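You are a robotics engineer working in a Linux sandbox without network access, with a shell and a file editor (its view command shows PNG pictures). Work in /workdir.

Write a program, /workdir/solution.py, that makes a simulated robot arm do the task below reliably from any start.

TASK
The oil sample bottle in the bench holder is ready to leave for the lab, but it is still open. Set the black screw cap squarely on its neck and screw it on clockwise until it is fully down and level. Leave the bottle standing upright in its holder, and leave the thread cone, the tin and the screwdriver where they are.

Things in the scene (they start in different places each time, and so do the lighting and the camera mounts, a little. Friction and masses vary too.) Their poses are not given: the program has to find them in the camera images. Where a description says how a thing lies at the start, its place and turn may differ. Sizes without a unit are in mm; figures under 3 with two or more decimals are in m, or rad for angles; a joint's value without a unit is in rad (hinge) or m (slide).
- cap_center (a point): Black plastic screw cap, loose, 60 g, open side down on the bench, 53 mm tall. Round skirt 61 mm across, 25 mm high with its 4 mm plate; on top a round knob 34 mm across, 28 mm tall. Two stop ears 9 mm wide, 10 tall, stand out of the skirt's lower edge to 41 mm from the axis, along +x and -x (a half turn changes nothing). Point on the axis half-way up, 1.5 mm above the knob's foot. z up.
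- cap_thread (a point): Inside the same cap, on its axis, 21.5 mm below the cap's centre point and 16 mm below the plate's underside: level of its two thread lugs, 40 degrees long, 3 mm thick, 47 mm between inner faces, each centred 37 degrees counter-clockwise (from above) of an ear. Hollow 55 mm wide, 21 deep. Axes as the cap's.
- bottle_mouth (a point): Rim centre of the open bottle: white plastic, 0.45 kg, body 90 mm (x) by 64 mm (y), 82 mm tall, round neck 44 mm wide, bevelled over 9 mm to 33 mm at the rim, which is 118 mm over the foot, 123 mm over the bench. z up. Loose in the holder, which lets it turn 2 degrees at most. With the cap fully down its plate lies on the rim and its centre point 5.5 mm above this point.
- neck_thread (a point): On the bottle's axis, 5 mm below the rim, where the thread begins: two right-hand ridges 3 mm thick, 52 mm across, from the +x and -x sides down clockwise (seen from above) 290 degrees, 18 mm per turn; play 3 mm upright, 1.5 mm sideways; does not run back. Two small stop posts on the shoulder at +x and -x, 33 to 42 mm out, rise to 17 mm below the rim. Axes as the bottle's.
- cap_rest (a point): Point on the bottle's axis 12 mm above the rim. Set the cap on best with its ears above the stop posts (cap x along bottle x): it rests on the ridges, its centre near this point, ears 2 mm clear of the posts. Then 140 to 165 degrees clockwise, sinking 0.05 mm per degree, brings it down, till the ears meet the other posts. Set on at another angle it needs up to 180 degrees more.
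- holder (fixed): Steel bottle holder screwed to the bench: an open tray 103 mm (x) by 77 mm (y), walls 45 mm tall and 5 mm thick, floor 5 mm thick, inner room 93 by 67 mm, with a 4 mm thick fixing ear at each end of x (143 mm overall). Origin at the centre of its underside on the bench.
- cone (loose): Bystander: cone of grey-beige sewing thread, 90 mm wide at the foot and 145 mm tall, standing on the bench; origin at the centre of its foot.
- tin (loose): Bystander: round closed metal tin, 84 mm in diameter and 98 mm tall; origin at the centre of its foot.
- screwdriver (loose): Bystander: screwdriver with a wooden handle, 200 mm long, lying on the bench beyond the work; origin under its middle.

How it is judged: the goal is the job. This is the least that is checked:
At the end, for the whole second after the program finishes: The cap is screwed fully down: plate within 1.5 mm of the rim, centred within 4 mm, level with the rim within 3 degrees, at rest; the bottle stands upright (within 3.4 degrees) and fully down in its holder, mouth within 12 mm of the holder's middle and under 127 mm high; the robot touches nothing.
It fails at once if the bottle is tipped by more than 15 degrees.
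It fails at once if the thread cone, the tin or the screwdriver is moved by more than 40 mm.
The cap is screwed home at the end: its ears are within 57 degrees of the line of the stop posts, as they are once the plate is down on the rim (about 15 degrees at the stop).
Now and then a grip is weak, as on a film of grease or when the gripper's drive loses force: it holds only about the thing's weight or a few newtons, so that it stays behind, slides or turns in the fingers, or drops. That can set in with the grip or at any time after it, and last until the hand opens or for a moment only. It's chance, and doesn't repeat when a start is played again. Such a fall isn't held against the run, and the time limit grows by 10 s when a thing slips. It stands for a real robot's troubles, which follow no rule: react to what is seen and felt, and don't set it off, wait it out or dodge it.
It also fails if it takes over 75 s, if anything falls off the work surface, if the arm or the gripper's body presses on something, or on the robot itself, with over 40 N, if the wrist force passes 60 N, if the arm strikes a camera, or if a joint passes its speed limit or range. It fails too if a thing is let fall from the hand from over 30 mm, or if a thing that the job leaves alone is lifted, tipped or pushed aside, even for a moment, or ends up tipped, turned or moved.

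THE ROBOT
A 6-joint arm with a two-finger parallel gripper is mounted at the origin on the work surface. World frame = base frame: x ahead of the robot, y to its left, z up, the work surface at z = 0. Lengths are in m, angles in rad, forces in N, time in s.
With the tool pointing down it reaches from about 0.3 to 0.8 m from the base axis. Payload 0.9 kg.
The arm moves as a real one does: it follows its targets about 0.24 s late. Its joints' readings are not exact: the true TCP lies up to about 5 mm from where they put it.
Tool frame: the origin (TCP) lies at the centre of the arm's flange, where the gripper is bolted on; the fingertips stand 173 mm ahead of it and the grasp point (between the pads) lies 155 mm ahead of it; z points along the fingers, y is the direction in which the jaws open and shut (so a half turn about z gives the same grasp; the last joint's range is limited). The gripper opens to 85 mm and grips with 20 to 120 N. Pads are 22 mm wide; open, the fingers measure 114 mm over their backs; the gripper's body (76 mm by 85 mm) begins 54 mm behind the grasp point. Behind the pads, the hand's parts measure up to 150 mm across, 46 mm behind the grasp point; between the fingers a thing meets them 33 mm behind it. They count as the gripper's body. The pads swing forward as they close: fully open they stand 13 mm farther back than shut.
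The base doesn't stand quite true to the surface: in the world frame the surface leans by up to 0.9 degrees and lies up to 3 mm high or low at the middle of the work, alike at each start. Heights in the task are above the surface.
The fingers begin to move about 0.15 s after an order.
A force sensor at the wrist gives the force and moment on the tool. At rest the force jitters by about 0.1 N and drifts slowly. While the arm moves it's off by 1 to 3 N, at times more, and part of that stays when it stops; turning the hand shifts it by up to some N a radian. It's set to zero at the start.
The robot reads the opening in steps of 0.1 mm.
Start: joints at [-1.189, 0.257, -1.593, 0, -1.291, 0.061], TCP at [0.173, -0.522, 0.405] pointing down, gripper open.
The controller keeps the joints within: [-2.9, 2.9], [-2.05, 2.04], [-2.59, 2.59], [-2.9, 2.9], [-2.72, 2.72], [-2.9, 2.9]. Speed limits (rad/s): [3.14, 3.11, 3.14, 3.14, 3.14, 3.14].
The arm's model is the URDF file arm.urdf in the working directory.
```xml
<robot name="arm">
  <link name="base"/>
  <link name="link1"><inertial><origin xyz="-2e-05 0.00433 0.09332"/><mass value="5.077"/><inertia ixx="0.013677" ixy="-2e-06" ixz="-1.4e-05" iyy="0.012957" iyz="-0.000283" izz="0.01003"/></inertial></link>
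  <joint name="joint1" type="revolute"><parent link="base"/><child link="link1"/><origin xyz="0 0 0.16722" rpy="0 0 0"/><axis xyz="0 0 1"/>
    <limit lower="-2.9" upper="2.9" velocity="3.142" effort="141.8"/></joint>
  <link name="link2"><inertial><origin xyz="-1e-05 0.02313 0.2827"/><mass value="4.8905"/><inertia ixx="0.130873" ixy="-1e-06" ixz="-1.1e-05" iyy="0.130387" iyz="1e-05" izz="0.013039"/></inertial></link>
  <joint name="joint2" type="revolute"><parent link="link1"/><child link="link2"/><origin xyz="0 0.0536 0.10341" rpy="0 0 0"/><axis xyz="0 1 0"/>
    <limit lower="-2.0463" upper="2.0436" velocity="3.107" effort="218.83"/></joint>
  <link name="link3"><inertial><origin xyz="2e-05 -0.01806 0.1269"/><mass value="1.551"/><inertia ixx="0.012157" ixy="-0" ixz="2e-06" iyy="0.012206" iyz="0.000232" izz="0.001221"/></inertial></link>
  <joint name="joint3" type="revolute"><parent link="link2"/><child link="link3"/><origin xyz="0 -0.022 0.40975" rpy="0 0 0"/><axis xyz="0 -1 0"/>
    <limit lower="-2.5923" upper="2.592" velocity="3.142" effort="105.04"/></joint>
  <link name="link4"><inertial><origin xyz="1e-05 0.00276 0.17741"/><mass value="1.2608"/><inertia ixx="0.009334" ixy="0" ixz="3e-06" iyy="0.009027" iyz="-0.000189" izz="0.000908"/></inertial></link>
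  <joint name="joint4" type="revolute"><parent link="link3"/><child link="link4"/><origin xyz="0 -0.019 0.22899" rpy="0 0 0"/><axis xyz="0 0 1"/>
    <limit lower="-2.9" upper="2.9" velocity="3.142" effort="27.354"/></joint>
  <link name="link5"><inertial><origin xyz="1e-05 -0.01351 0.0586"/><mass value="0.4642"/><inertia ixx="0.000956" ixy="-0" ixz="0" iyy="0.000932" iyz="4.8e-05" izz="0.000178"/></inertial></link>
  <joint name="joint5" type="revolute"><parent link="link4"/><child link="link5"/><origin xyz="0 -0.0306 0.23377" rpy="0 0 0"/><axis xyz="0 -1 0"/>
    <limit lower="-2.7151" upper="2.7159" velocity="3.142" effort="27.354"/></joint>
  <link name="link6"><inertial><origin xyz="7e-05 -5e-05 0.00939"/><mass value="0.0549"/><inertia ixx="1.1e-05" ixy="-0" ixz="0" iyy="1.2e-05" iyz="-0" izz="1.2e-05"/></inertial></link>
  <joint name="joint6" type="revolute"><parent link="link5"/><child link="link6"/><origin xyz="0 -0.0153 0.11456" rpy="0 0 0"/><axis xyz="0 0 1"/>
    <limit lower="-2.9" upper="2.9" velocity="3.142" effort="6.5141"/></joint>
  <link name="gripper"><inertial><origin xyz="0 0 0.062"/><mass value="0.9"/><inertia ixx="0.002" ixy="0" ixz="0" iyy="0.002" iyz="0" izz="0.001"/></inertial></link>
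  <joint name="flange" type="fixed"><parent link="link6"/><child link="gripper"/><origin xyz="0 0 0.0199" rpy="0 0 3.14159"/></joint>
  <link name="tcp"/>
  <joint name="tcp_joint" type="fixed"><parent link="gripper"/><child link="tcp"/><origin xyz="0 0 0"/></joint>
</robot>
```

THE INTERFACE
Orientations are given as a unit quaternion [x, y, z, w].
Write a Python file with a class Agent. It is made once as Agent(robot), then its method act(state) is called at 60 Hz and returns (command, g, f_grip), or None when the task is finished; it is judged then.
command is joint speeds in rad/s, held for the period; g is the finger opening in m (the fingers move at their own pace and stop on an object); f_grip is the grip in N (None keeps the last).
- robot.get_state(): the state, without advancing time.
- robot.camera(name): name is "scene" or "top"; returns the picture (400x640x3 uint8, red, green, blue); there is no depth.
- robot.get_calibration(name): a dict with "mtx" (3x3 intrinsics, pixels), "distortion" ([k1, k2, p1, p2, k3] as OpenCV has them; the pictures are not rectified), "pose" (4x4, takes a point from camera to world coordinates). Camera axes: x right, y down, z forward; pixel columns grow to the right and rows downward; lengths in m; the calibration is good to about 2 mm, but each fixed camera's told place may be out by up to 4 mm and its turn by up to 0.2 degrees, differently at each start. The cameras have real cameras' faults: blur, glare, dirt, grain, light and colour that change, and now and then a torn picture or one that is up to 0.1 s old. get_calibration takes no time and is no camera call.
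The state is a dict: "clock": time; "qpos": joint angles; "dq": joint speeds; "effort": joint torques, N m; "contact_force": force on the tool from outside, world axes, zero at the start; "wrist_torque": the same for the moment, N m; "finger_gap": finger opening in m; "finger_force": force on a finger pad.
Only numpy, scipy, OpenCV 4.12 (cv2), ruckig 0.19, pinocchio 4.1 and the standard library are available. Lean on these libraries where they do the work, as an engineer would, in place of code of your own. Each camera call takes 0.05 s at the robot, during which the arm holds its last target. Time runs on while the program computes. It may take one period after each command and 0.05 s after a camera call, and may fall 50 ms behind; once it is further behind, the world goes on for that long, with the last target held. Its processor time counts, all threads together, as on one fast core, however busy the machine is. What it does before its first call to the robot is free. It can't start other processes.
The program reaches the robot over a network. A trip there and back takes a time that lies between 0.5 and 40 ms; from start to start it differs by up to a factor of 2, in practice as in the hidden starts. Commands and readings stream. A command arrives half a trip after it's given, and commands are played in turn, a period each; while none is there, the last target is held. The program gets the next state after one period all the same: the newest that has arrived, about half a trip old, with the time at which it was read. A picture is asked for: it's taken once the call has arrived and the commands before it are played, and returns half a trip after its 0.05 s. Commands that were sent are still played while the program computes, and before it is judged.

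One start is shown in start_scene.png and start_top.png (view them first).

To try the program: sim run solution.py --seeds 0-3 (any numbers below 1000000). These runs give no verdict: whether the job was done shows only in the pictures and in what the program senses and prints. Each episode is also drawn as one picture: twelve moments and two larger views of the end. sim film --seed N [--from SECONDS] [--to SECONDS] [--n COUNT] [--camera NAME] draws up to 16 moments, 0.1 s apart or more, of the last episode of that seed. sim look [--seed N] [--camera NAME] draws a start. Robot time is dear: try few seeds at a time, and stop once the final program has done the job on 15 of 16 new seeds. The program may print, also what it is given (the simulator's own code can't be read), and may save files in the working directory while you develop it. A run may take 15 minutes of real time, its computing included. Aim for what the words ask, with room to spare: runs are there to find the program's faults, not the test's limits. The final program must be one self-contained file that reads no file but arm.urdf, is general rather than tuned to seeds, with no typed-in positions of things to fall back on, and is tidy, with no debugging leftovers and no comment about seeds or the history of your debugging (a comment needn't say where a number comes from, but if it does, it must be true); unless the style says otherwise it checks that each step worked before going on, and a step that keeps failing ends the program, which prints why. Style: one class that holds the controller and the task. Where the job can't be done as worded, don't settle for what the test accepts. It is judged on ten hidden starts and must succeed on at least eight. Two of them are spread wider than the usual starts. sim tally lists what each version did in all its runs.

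View /workdir/start_scene.png

View /workdir/start_top.png

```bash
cd /workdir; ls -la; sim --help; sim run --help; sim look --help; sim film --help; nproc; python3 -V
```

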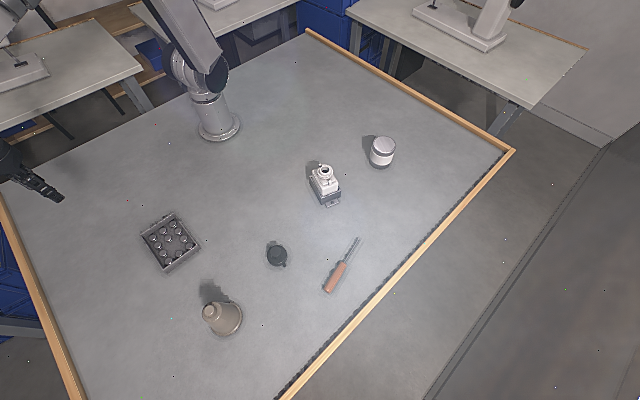

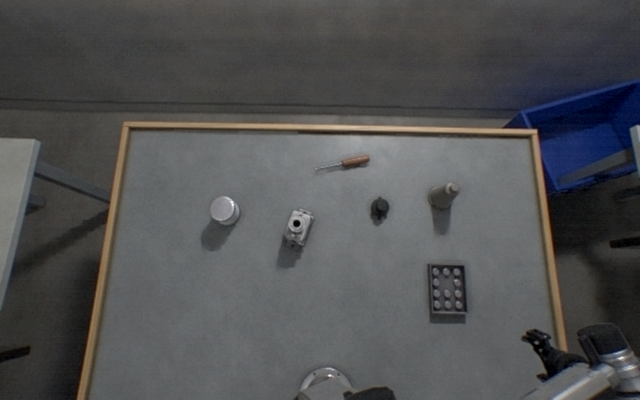

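```text
total 636
drwxr-xr-x  3 agent agent   4096 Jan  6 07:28 .
drwxr-xr-x 23 root  root    4096 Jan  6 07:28 ..
-rw-r--r--  1 agent agent   3037 Jan  1  1970 arm.urdf
drwxr-xr-x  2 agent agent   4096 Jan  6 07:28 pics
-rw-r--r--  1 agent agent 338015 Jan  1  1970 start_scene.png
-rw-r--r--  1 agent agent 294494 Jan  1  1970 start_top.png
usage: sim [-h] {run,look,film,tally} ...

positional arguments:
  {run,look,film,tally}

options:
  -h, --help            show this help message and exit
usage: sim run [-h] [--seeds SEEDS] [--film] program

positional arguments:
  program

options:
  -h, --help     show this help message and exit
  --seeds SEEDS
  --film
usage: sim look [-h] [--seed SEED] [--camera CAMERA]

options:
  -h, --help       show this help message and exit
  --seed SEED
  --camera CAMERA
usage: sim film [-h] [--seed SEED] [--from START] [--to STOP] [--n N]
                [--camera CAMERA]

options:
  -h, --help       show this help message and exit
  --seed SEED
  --from START
  --to STOP
  --n N
  --camera CAMERA
4
Python 3.13.15
```

```bash
cd /workdir; mkdir -p dev data; cat > dev/probe.py <<'E'
import numpy as np, pickle, time, os
class Agent:
    def __init__(s, robot):
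        s.r=robot
    def act(s, st):
        d={'st':st}
        for n in ('scene','top'):
            d[n+'_cal']=s.r.get_calibration(n)
            d[n]=[]
        for i in range(6):
            for n in ('scene','top'):
                d[n].append(s.r.camera(n))
        print(st, s.r.get_state()['clock'])
        print(d['scene_cal'],d['top_cal'])
        pickle.dump(d,open('/workdir/data/p_%d.pkl'%int(time.time()*1000),'wb'))
        return None
E
time sim run dev/probe.py --seeds 0-1; ls data pics; sim tally; python3 -c "import matplotlib; print(matplotlib.__version__)"; pip list 2>/dev/null
```

```text
seed 0: ran (1.91 s)
  peaks (forces smoothed over 0.04 s; joint_speed as a share of its limit): {'wrist_N': 0.07, 'joint_speed': 0.0}
  printed:
    {'clock': 0.0, 'qpos': array([-1.18940438e+00,  2.57647271e-01, -1.59393975e+00,  7.28190474e-05,
           -1.29110462e+00,  6.05794307e-02]), 'dq': array([ 0.00020413, -0.00018997, -0.00056292, -0.00034193, -0.000257  ,
           -0.00021608]), 'effort': array([-9.47699872e-02, -2.59463169e+01,  1.68294458e+01, -6.19818629e-01,
            2.55140999e-02,  1.45412938e-02]), 'contact_force': array([0., 0., 0.]), 'wrist_torque': array([-7.57930361e-05, -1.06643223e-03,  6.45095948e-04]), 'finger_force': 0.0, 'finger_gap': 0.085428} 0.6083
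    {'mtx': array([[274.59259259,   0.        , 319.5       ],
           [  0.        , 274.59259259, 199.5       ],
           [  0.        ,   0.        ,   1.        ]]), 'distortion': array([-0.0091,  0.0116,  0.    ,  0.    ,  0.    ]), 'pose': array([[ 0.6918307 ,  0.62493726, -0.3616956 ,  0.90002471],
           [ 0.72201493, -0.5931556 ,  0.35617536, -0.28993797],
           [ 0.00804548, -0.50756267, -0.86157728,  0.83876648],
           [ 0.        ,  0.        ,  0.        ,  1.        ]])} {'mtx': array([[354.9,   0. , 319.5],
           [  0. , 354.9, 199.5],
           [  0. ,   0. ,   1. ]]), 'distortion': array([-0.05,  0.06,  0.  ,  0.  ,  0.  ]), 'pose': array([[-0.02343498, -0.97553105,  0.21860919,  0.34902535],
           [-0.99967842,  0.02498574,  0.00433155, -0.00130277],
           [-0.00968767, -0.21843738, -0.97580288,  1.2159537 ],
           [ 0.        ,  0.        ,  0.        ,  1.        ]])}
seed 1: ran (1.92 s)
  peaks (forces smoothed over 0.04 s; joint_speed as a share of its limit): {'wrist_N': 0.07, 'joint_speed': 0.0}
  printed:
    {'clock': 0.0, 'qpos': array([-1.18939482e+00,  2.57656033e-01, -1.59395308e+00,  6.33021789e-05,
           -1.29110192e+00,  6.06047199e-02]), 'dq': array([-0.00021191,  0.00010332, -0.00047419, -0.00011658,  0.00090073,
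            0.00030888]), 'effort': array([ -0.08690557, -25.99387301,  16.84739511,  -0.61443285,
             0.0655894 ,   0.03380696]), 'contact_force': array([0., 0., 0.]), 'wrist_torque': array([0.01236056, 0.0082399 , 0.00465759]), 'finger_force': 0.0, 'finger_gap': 0.085428} 0.6167
    {'mtx': array([[274.59259259,   0.        , 319.5       ],
           [  0.        , 274.59259259, 199.5       ],
           [  0.        ,   0.        ,   1.        ]]), 'distortion': array([-0.0091,  0.0116,  0.    ,  0.    ,  0.    ]), 'pose': array([[ 0.71998288,  0.58599909, -0.37179256,  0.90203078],
           [ 0.693882  , -0.59831925,  0.40067673, -0.31166159],
           [ 0.01234556, -0.54646056, -0.83739384,  0.8021474 ],
           [ 0.        ,  0.        ,  0.        ,  1.        ]])} {'mtx': array([[354.9,   0. , 319.5],
           [  0. , 354.9, 199.5],
           [  0. ,   0. ,   1. ]]), 'distortion': array([-0.05,  0.06,  0.  ,  0.  ,  0.  ]), 'pose': array([[-0.0393795 , -0.97330994,  0.22609074,  0.33394456],
           [-0.99909529,  0.04198939,  0.00674426,  0.00834462],
           [-0.01605767, -0.22562061, -0.9740829 ,  1.23864206],
           [ 0.        ,  0.        ,  0.        ,  1.        ]])}
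2 run
data:
p_1799220736188.pkl
p_1799220736255.pkl

pics:
version 1, dev/probe.py: 2 runs, on seeds 0-1; peak wrist force 0 N, highest fall 0 mm, largest shift of a thing to be left alone 0 mm
The program as it stands hasn't run.

real	0m13.653s
user	0m0.062s
sys	0m0.013s
Traceback (most recent call last):
  File "<string>", line 1, in <module>
    import matplotlib; print(matplotlib.__version__)
    ^^^^^^^^^^^^^^^^^
ModuleNotFoundError: No module named 'matplotlib'
```

```bash
cd /workdir; sim run dev/probe.py --seeds 2-11 | grep seed; cat > dev/v.py <<'E'
import pickle,glob,cv2,numpy as np
fs=sorted(glob.glob('data/p_*.pkl'))
for n in ('top','scene'):
    ims=[]
    for f in fs[:12]:
        d=pickle.load(open(f,'rb'))
        ims.append(d[n][0][...,::-1])
    cv2.imwrite('pics/all_%s.png'%n,np.vstack([np.hstack(ims[i:i+3]) for i in range(0,12,3)]))
E
python3 dev/v.py; ls pics
```

View /workdir/pics/all_top.png

View /workdir/pics/all_scene.png

```text
seed 2: ran (1.92 s)
seed 3: ran (1.92 s)
seed 4: ran (1.92 s)
seed 5: ran (1.92 s)
seed 6: ran (1.91 s)
seed 7: ran (1.92 s)
seed 8: ran (1.91 s)
seed 9: ran (1.92 s)
seed 10: ran (1.92 s)
seed 11: ran (1.92 s)
all_scene.png
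all_top.png
```

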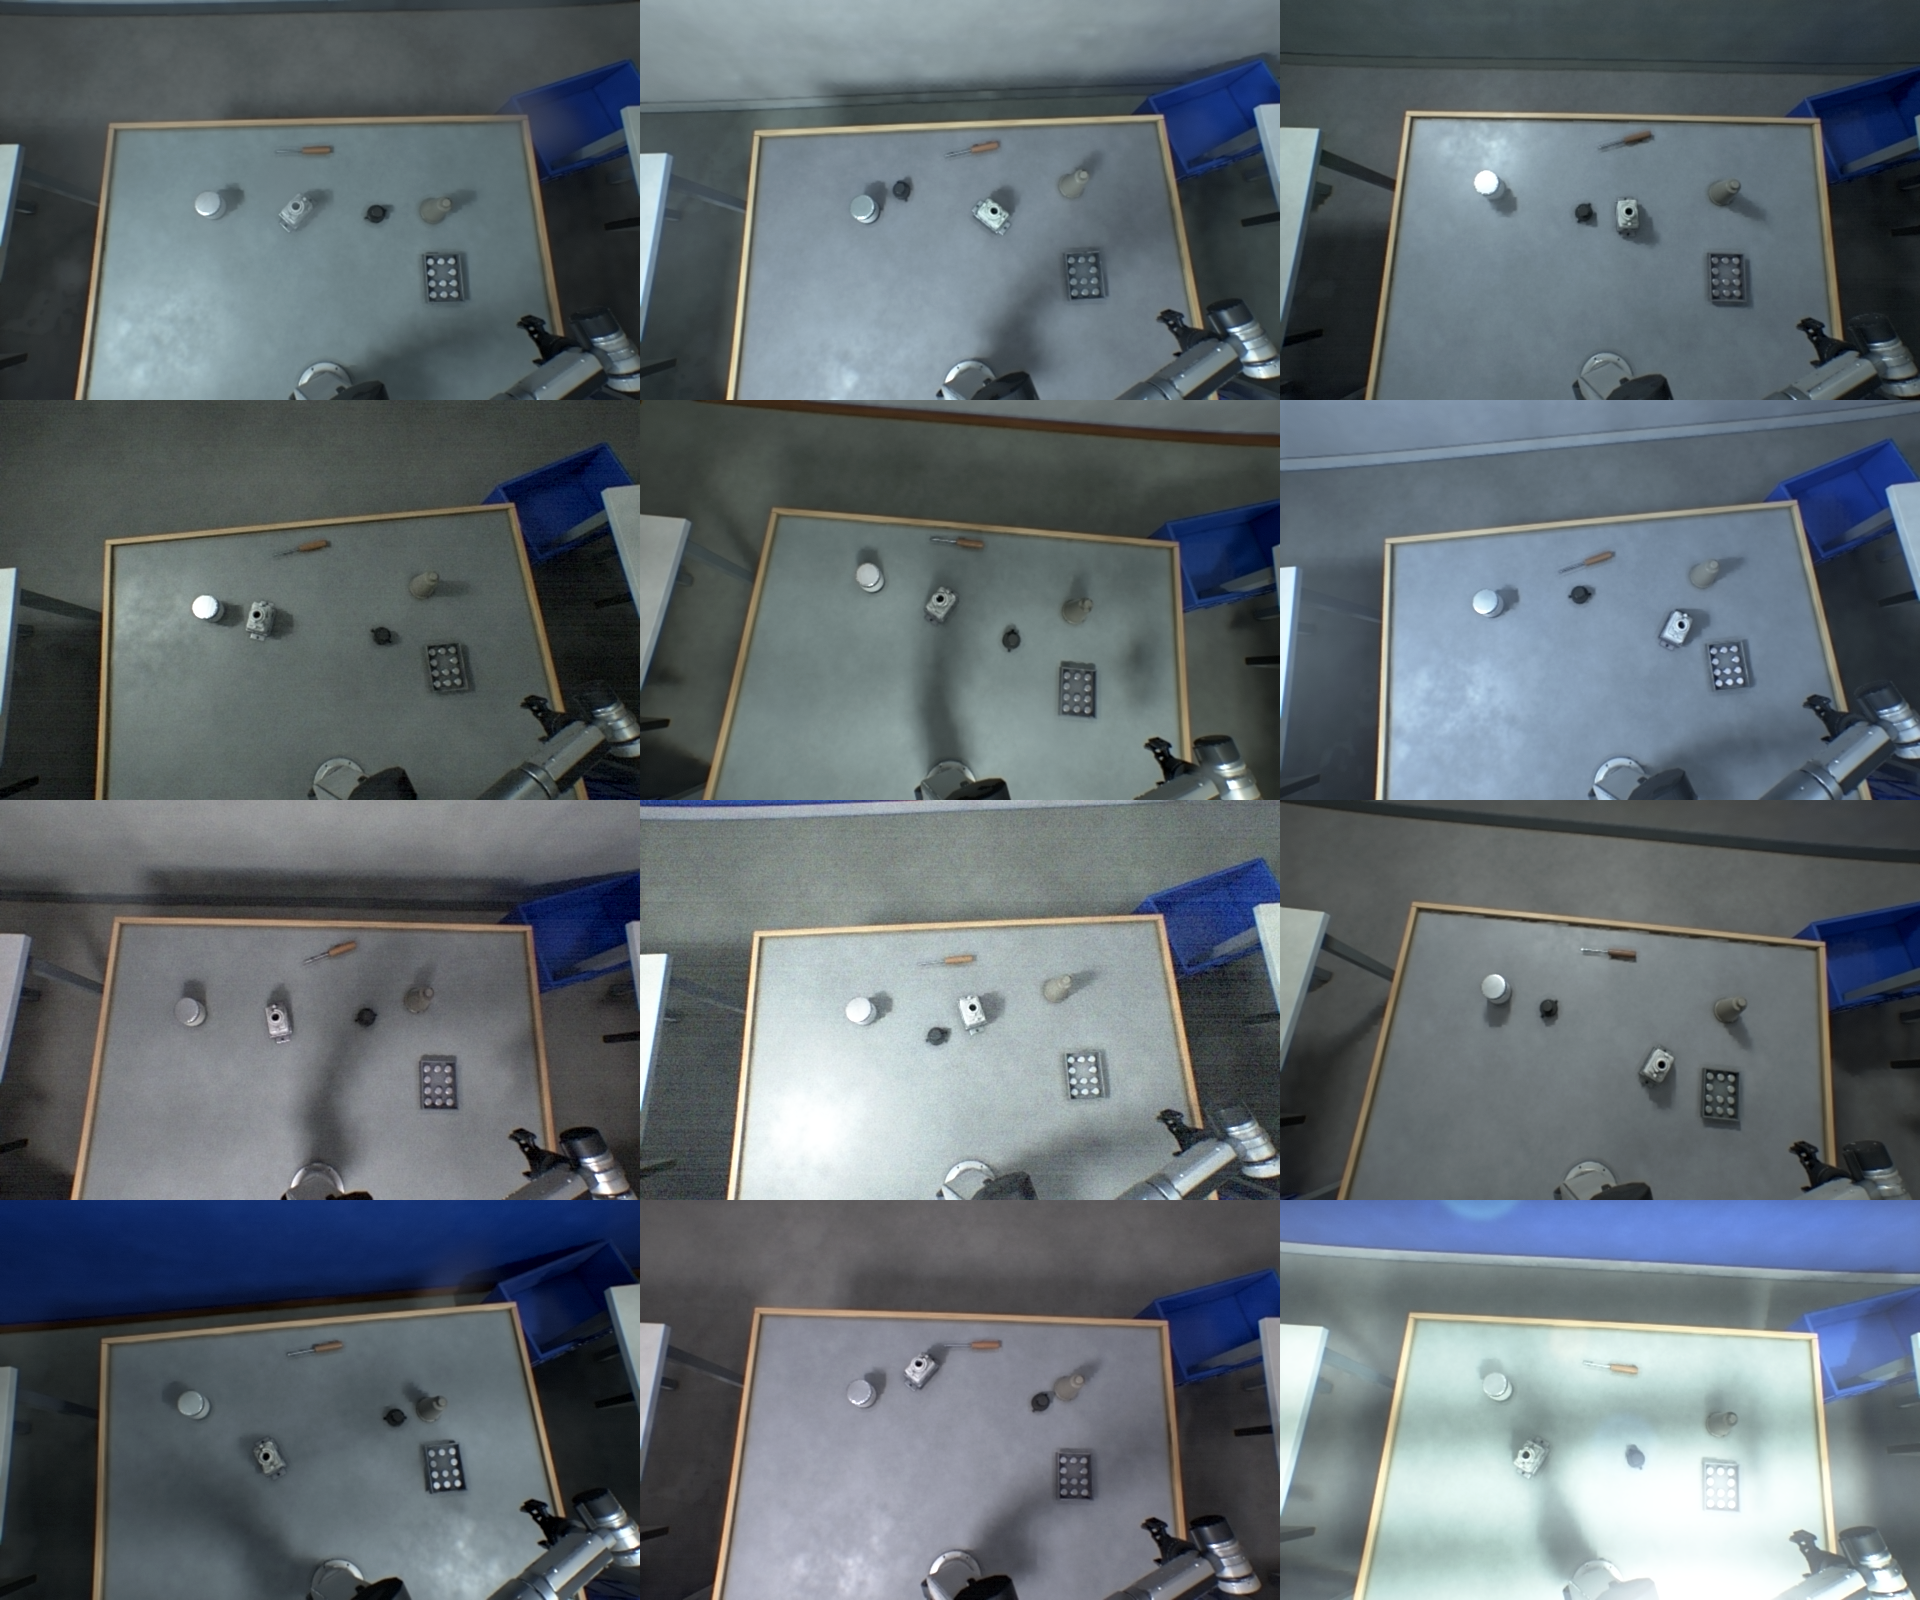

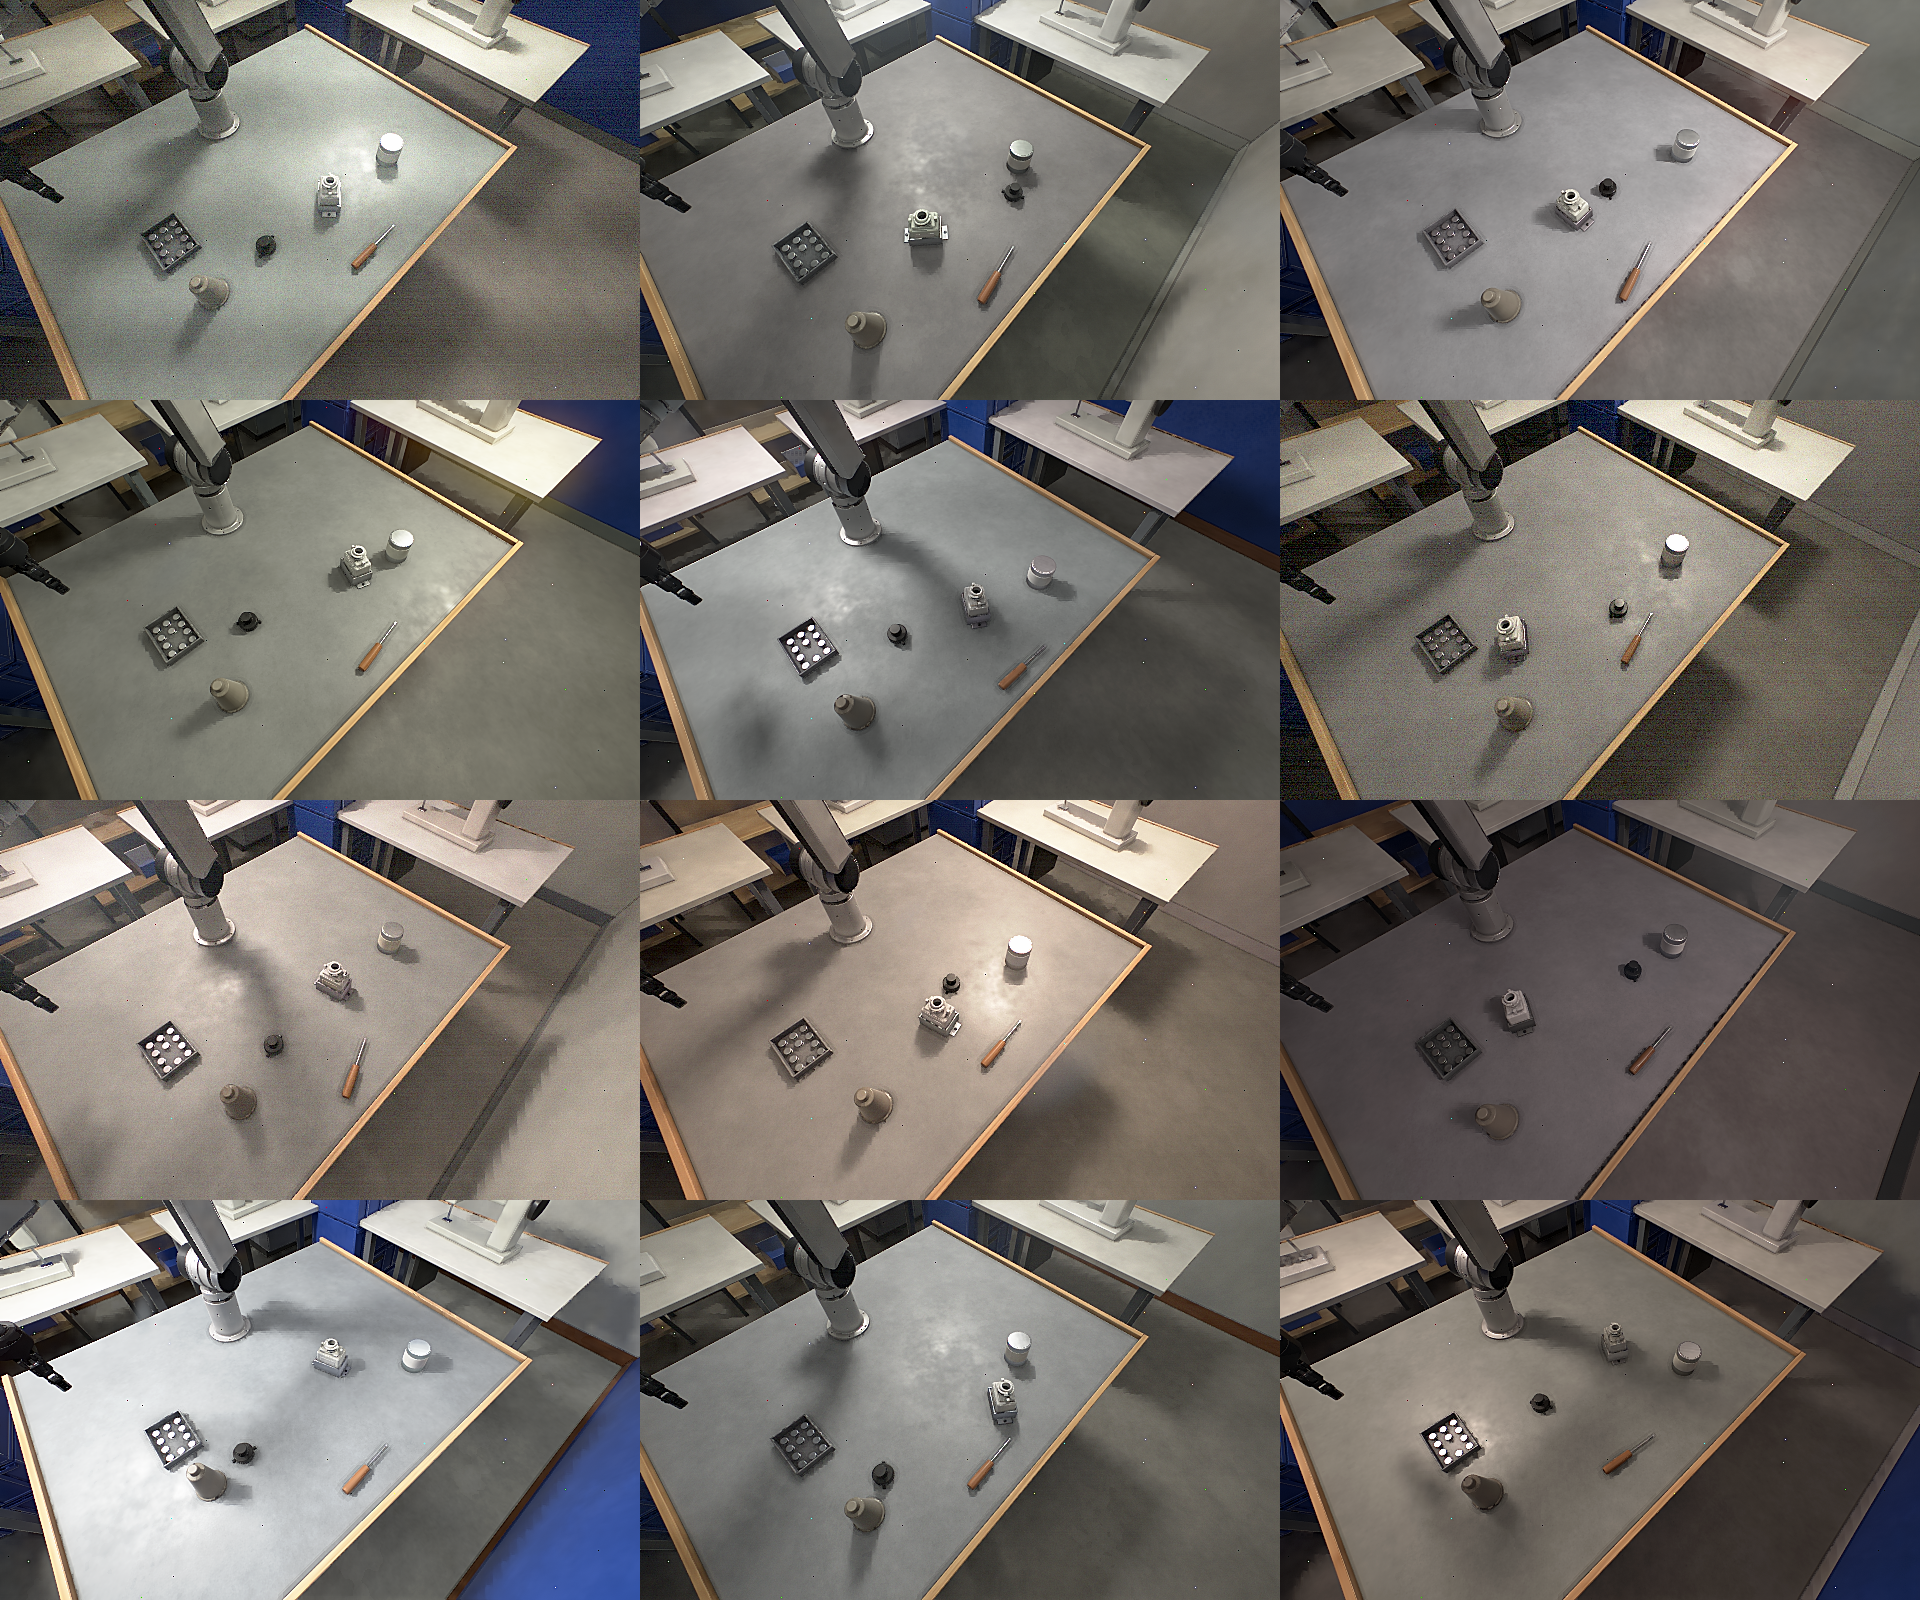

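```bash
cd /workdir; cat > dev/common.py <<'E'
import pickle,glob,cv2,numpy as np
def load():
    return [pickle.load(open(f,'rb')) for f in sorted(glob.glob('/workdir/data/p_*.pkl'))]
def proj(cal,P):
    T=np.linalg.inv(cal['pose']); P=np.asarray(P,float); X=P@T[:3,:3].T+T[:3,3]
    x=X[...,:2]/X[...,2:]; r2=(x**2).sum(-1,keepdims=True); k=cal['distortion']
    x=x*(1+k[0]*r2+k[1]*r2**2+k[4]*r2**3)
    K=cal['mtx']; return x*[K[0,0],K[1,1]]+K[:2,2]
def back(cal,uv,z):
    n=cv2.undistortPoints(np.array([[uv]],float),cal['mtx'],cal['distortion'])[0,0]
    d=cal['pose'][:3,:3]@np.r_[n,1]; o=cal['pose'][:3,3]
    return o+d*(z-o[2])/d[2]
caps=[(376,213),(262,188),(304,212),(382,236),(371,238),(301,194),(367,217),(297,236),(269,208),(395,217),(401,202),(355,256)]
bots=[(296,206),(356,211),(348,212),(257,213),(300,198),(401,225),(275,214),(333,211),(381,265),(265,257),(277,164),(249,256)]
E
cat > dev/v2.py <<'E'
from common import *
D=load()
for name,pts,z,zc,R in (('cap',caps,0.03,0.025,20),('bot',bots,0.123,0.07,32)):
    rows=[]
    for d,uv in zip(D,pts):
        P=back(d['top_cal'],uv,z); print(name,P.round(3)); P[2]=zc
        r=[]
        for n in('top','scene'):
            im=np.mean(d[n],0)[...,::-1].astype(np.float32)
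            c=proj(d[n+'_cal'],P)
            cr=cv2.getRectSubPix(im,(2*R,2*R),tuple(map(float,np.round(c)+.5)))
            cr=cr/np.percentile(cr,99.5)*255
            r.append(cv2.resize(cr,(320,320),interpolation=cv2.INTER_CUBIC))
        rows.append(np.hstack(r))
    cv2.imwrite('/workdir/pics/z_%s.png'%name,np.vstack([np.hstack(rows[i:i+3]) for i in range(0,12,3)]).clip(0,255).astype(np.uint8))
E
cd dev; python3 v2.py
```

View /workdir/pics/z_cap.png

View /workdir/pics/z_bot.png

```text
cap [ 0.563 -0.187  0.03 ]
cap [0.665 0.218 0.03 ]
cap [0.549 0.085 0.03 ]
cap [ 0.469 -0.196  0.03 ]
cap [ 0.497 -0.164  0.03 ]
cap [0.633 0.069 0.03 ]
cap [ 0.561 -0.161  0.03 ]
cap [0.498 0.093 0.03 ]
cap [0.564 0.199 0.03 ]
cap [ 0.526 -0.255  0.03 ]
cap [ 0.59  -0.286  0.03 ]
cap [ 0.422 -0.105  0.03 ]
bot [0.575 0.078 0.123]
bot [ 0.55  -0.099  0.123]
bot [ 0.537 -0.061  0.123]
bot [0.573 0.21  0.123]
bot [0.595 0.085 0.123]
bot [ 0.477 -0.239  0.123]
bot [0.549 0.142 0.123]
bot [ 0.562 -0.032  0.123]
bot [ 0.405 -0.181  0.123]
bot [0.43  0.185 0.123]
bot [0.69  0.142 0.123]
bot [0.397 0.236 0.123]
```

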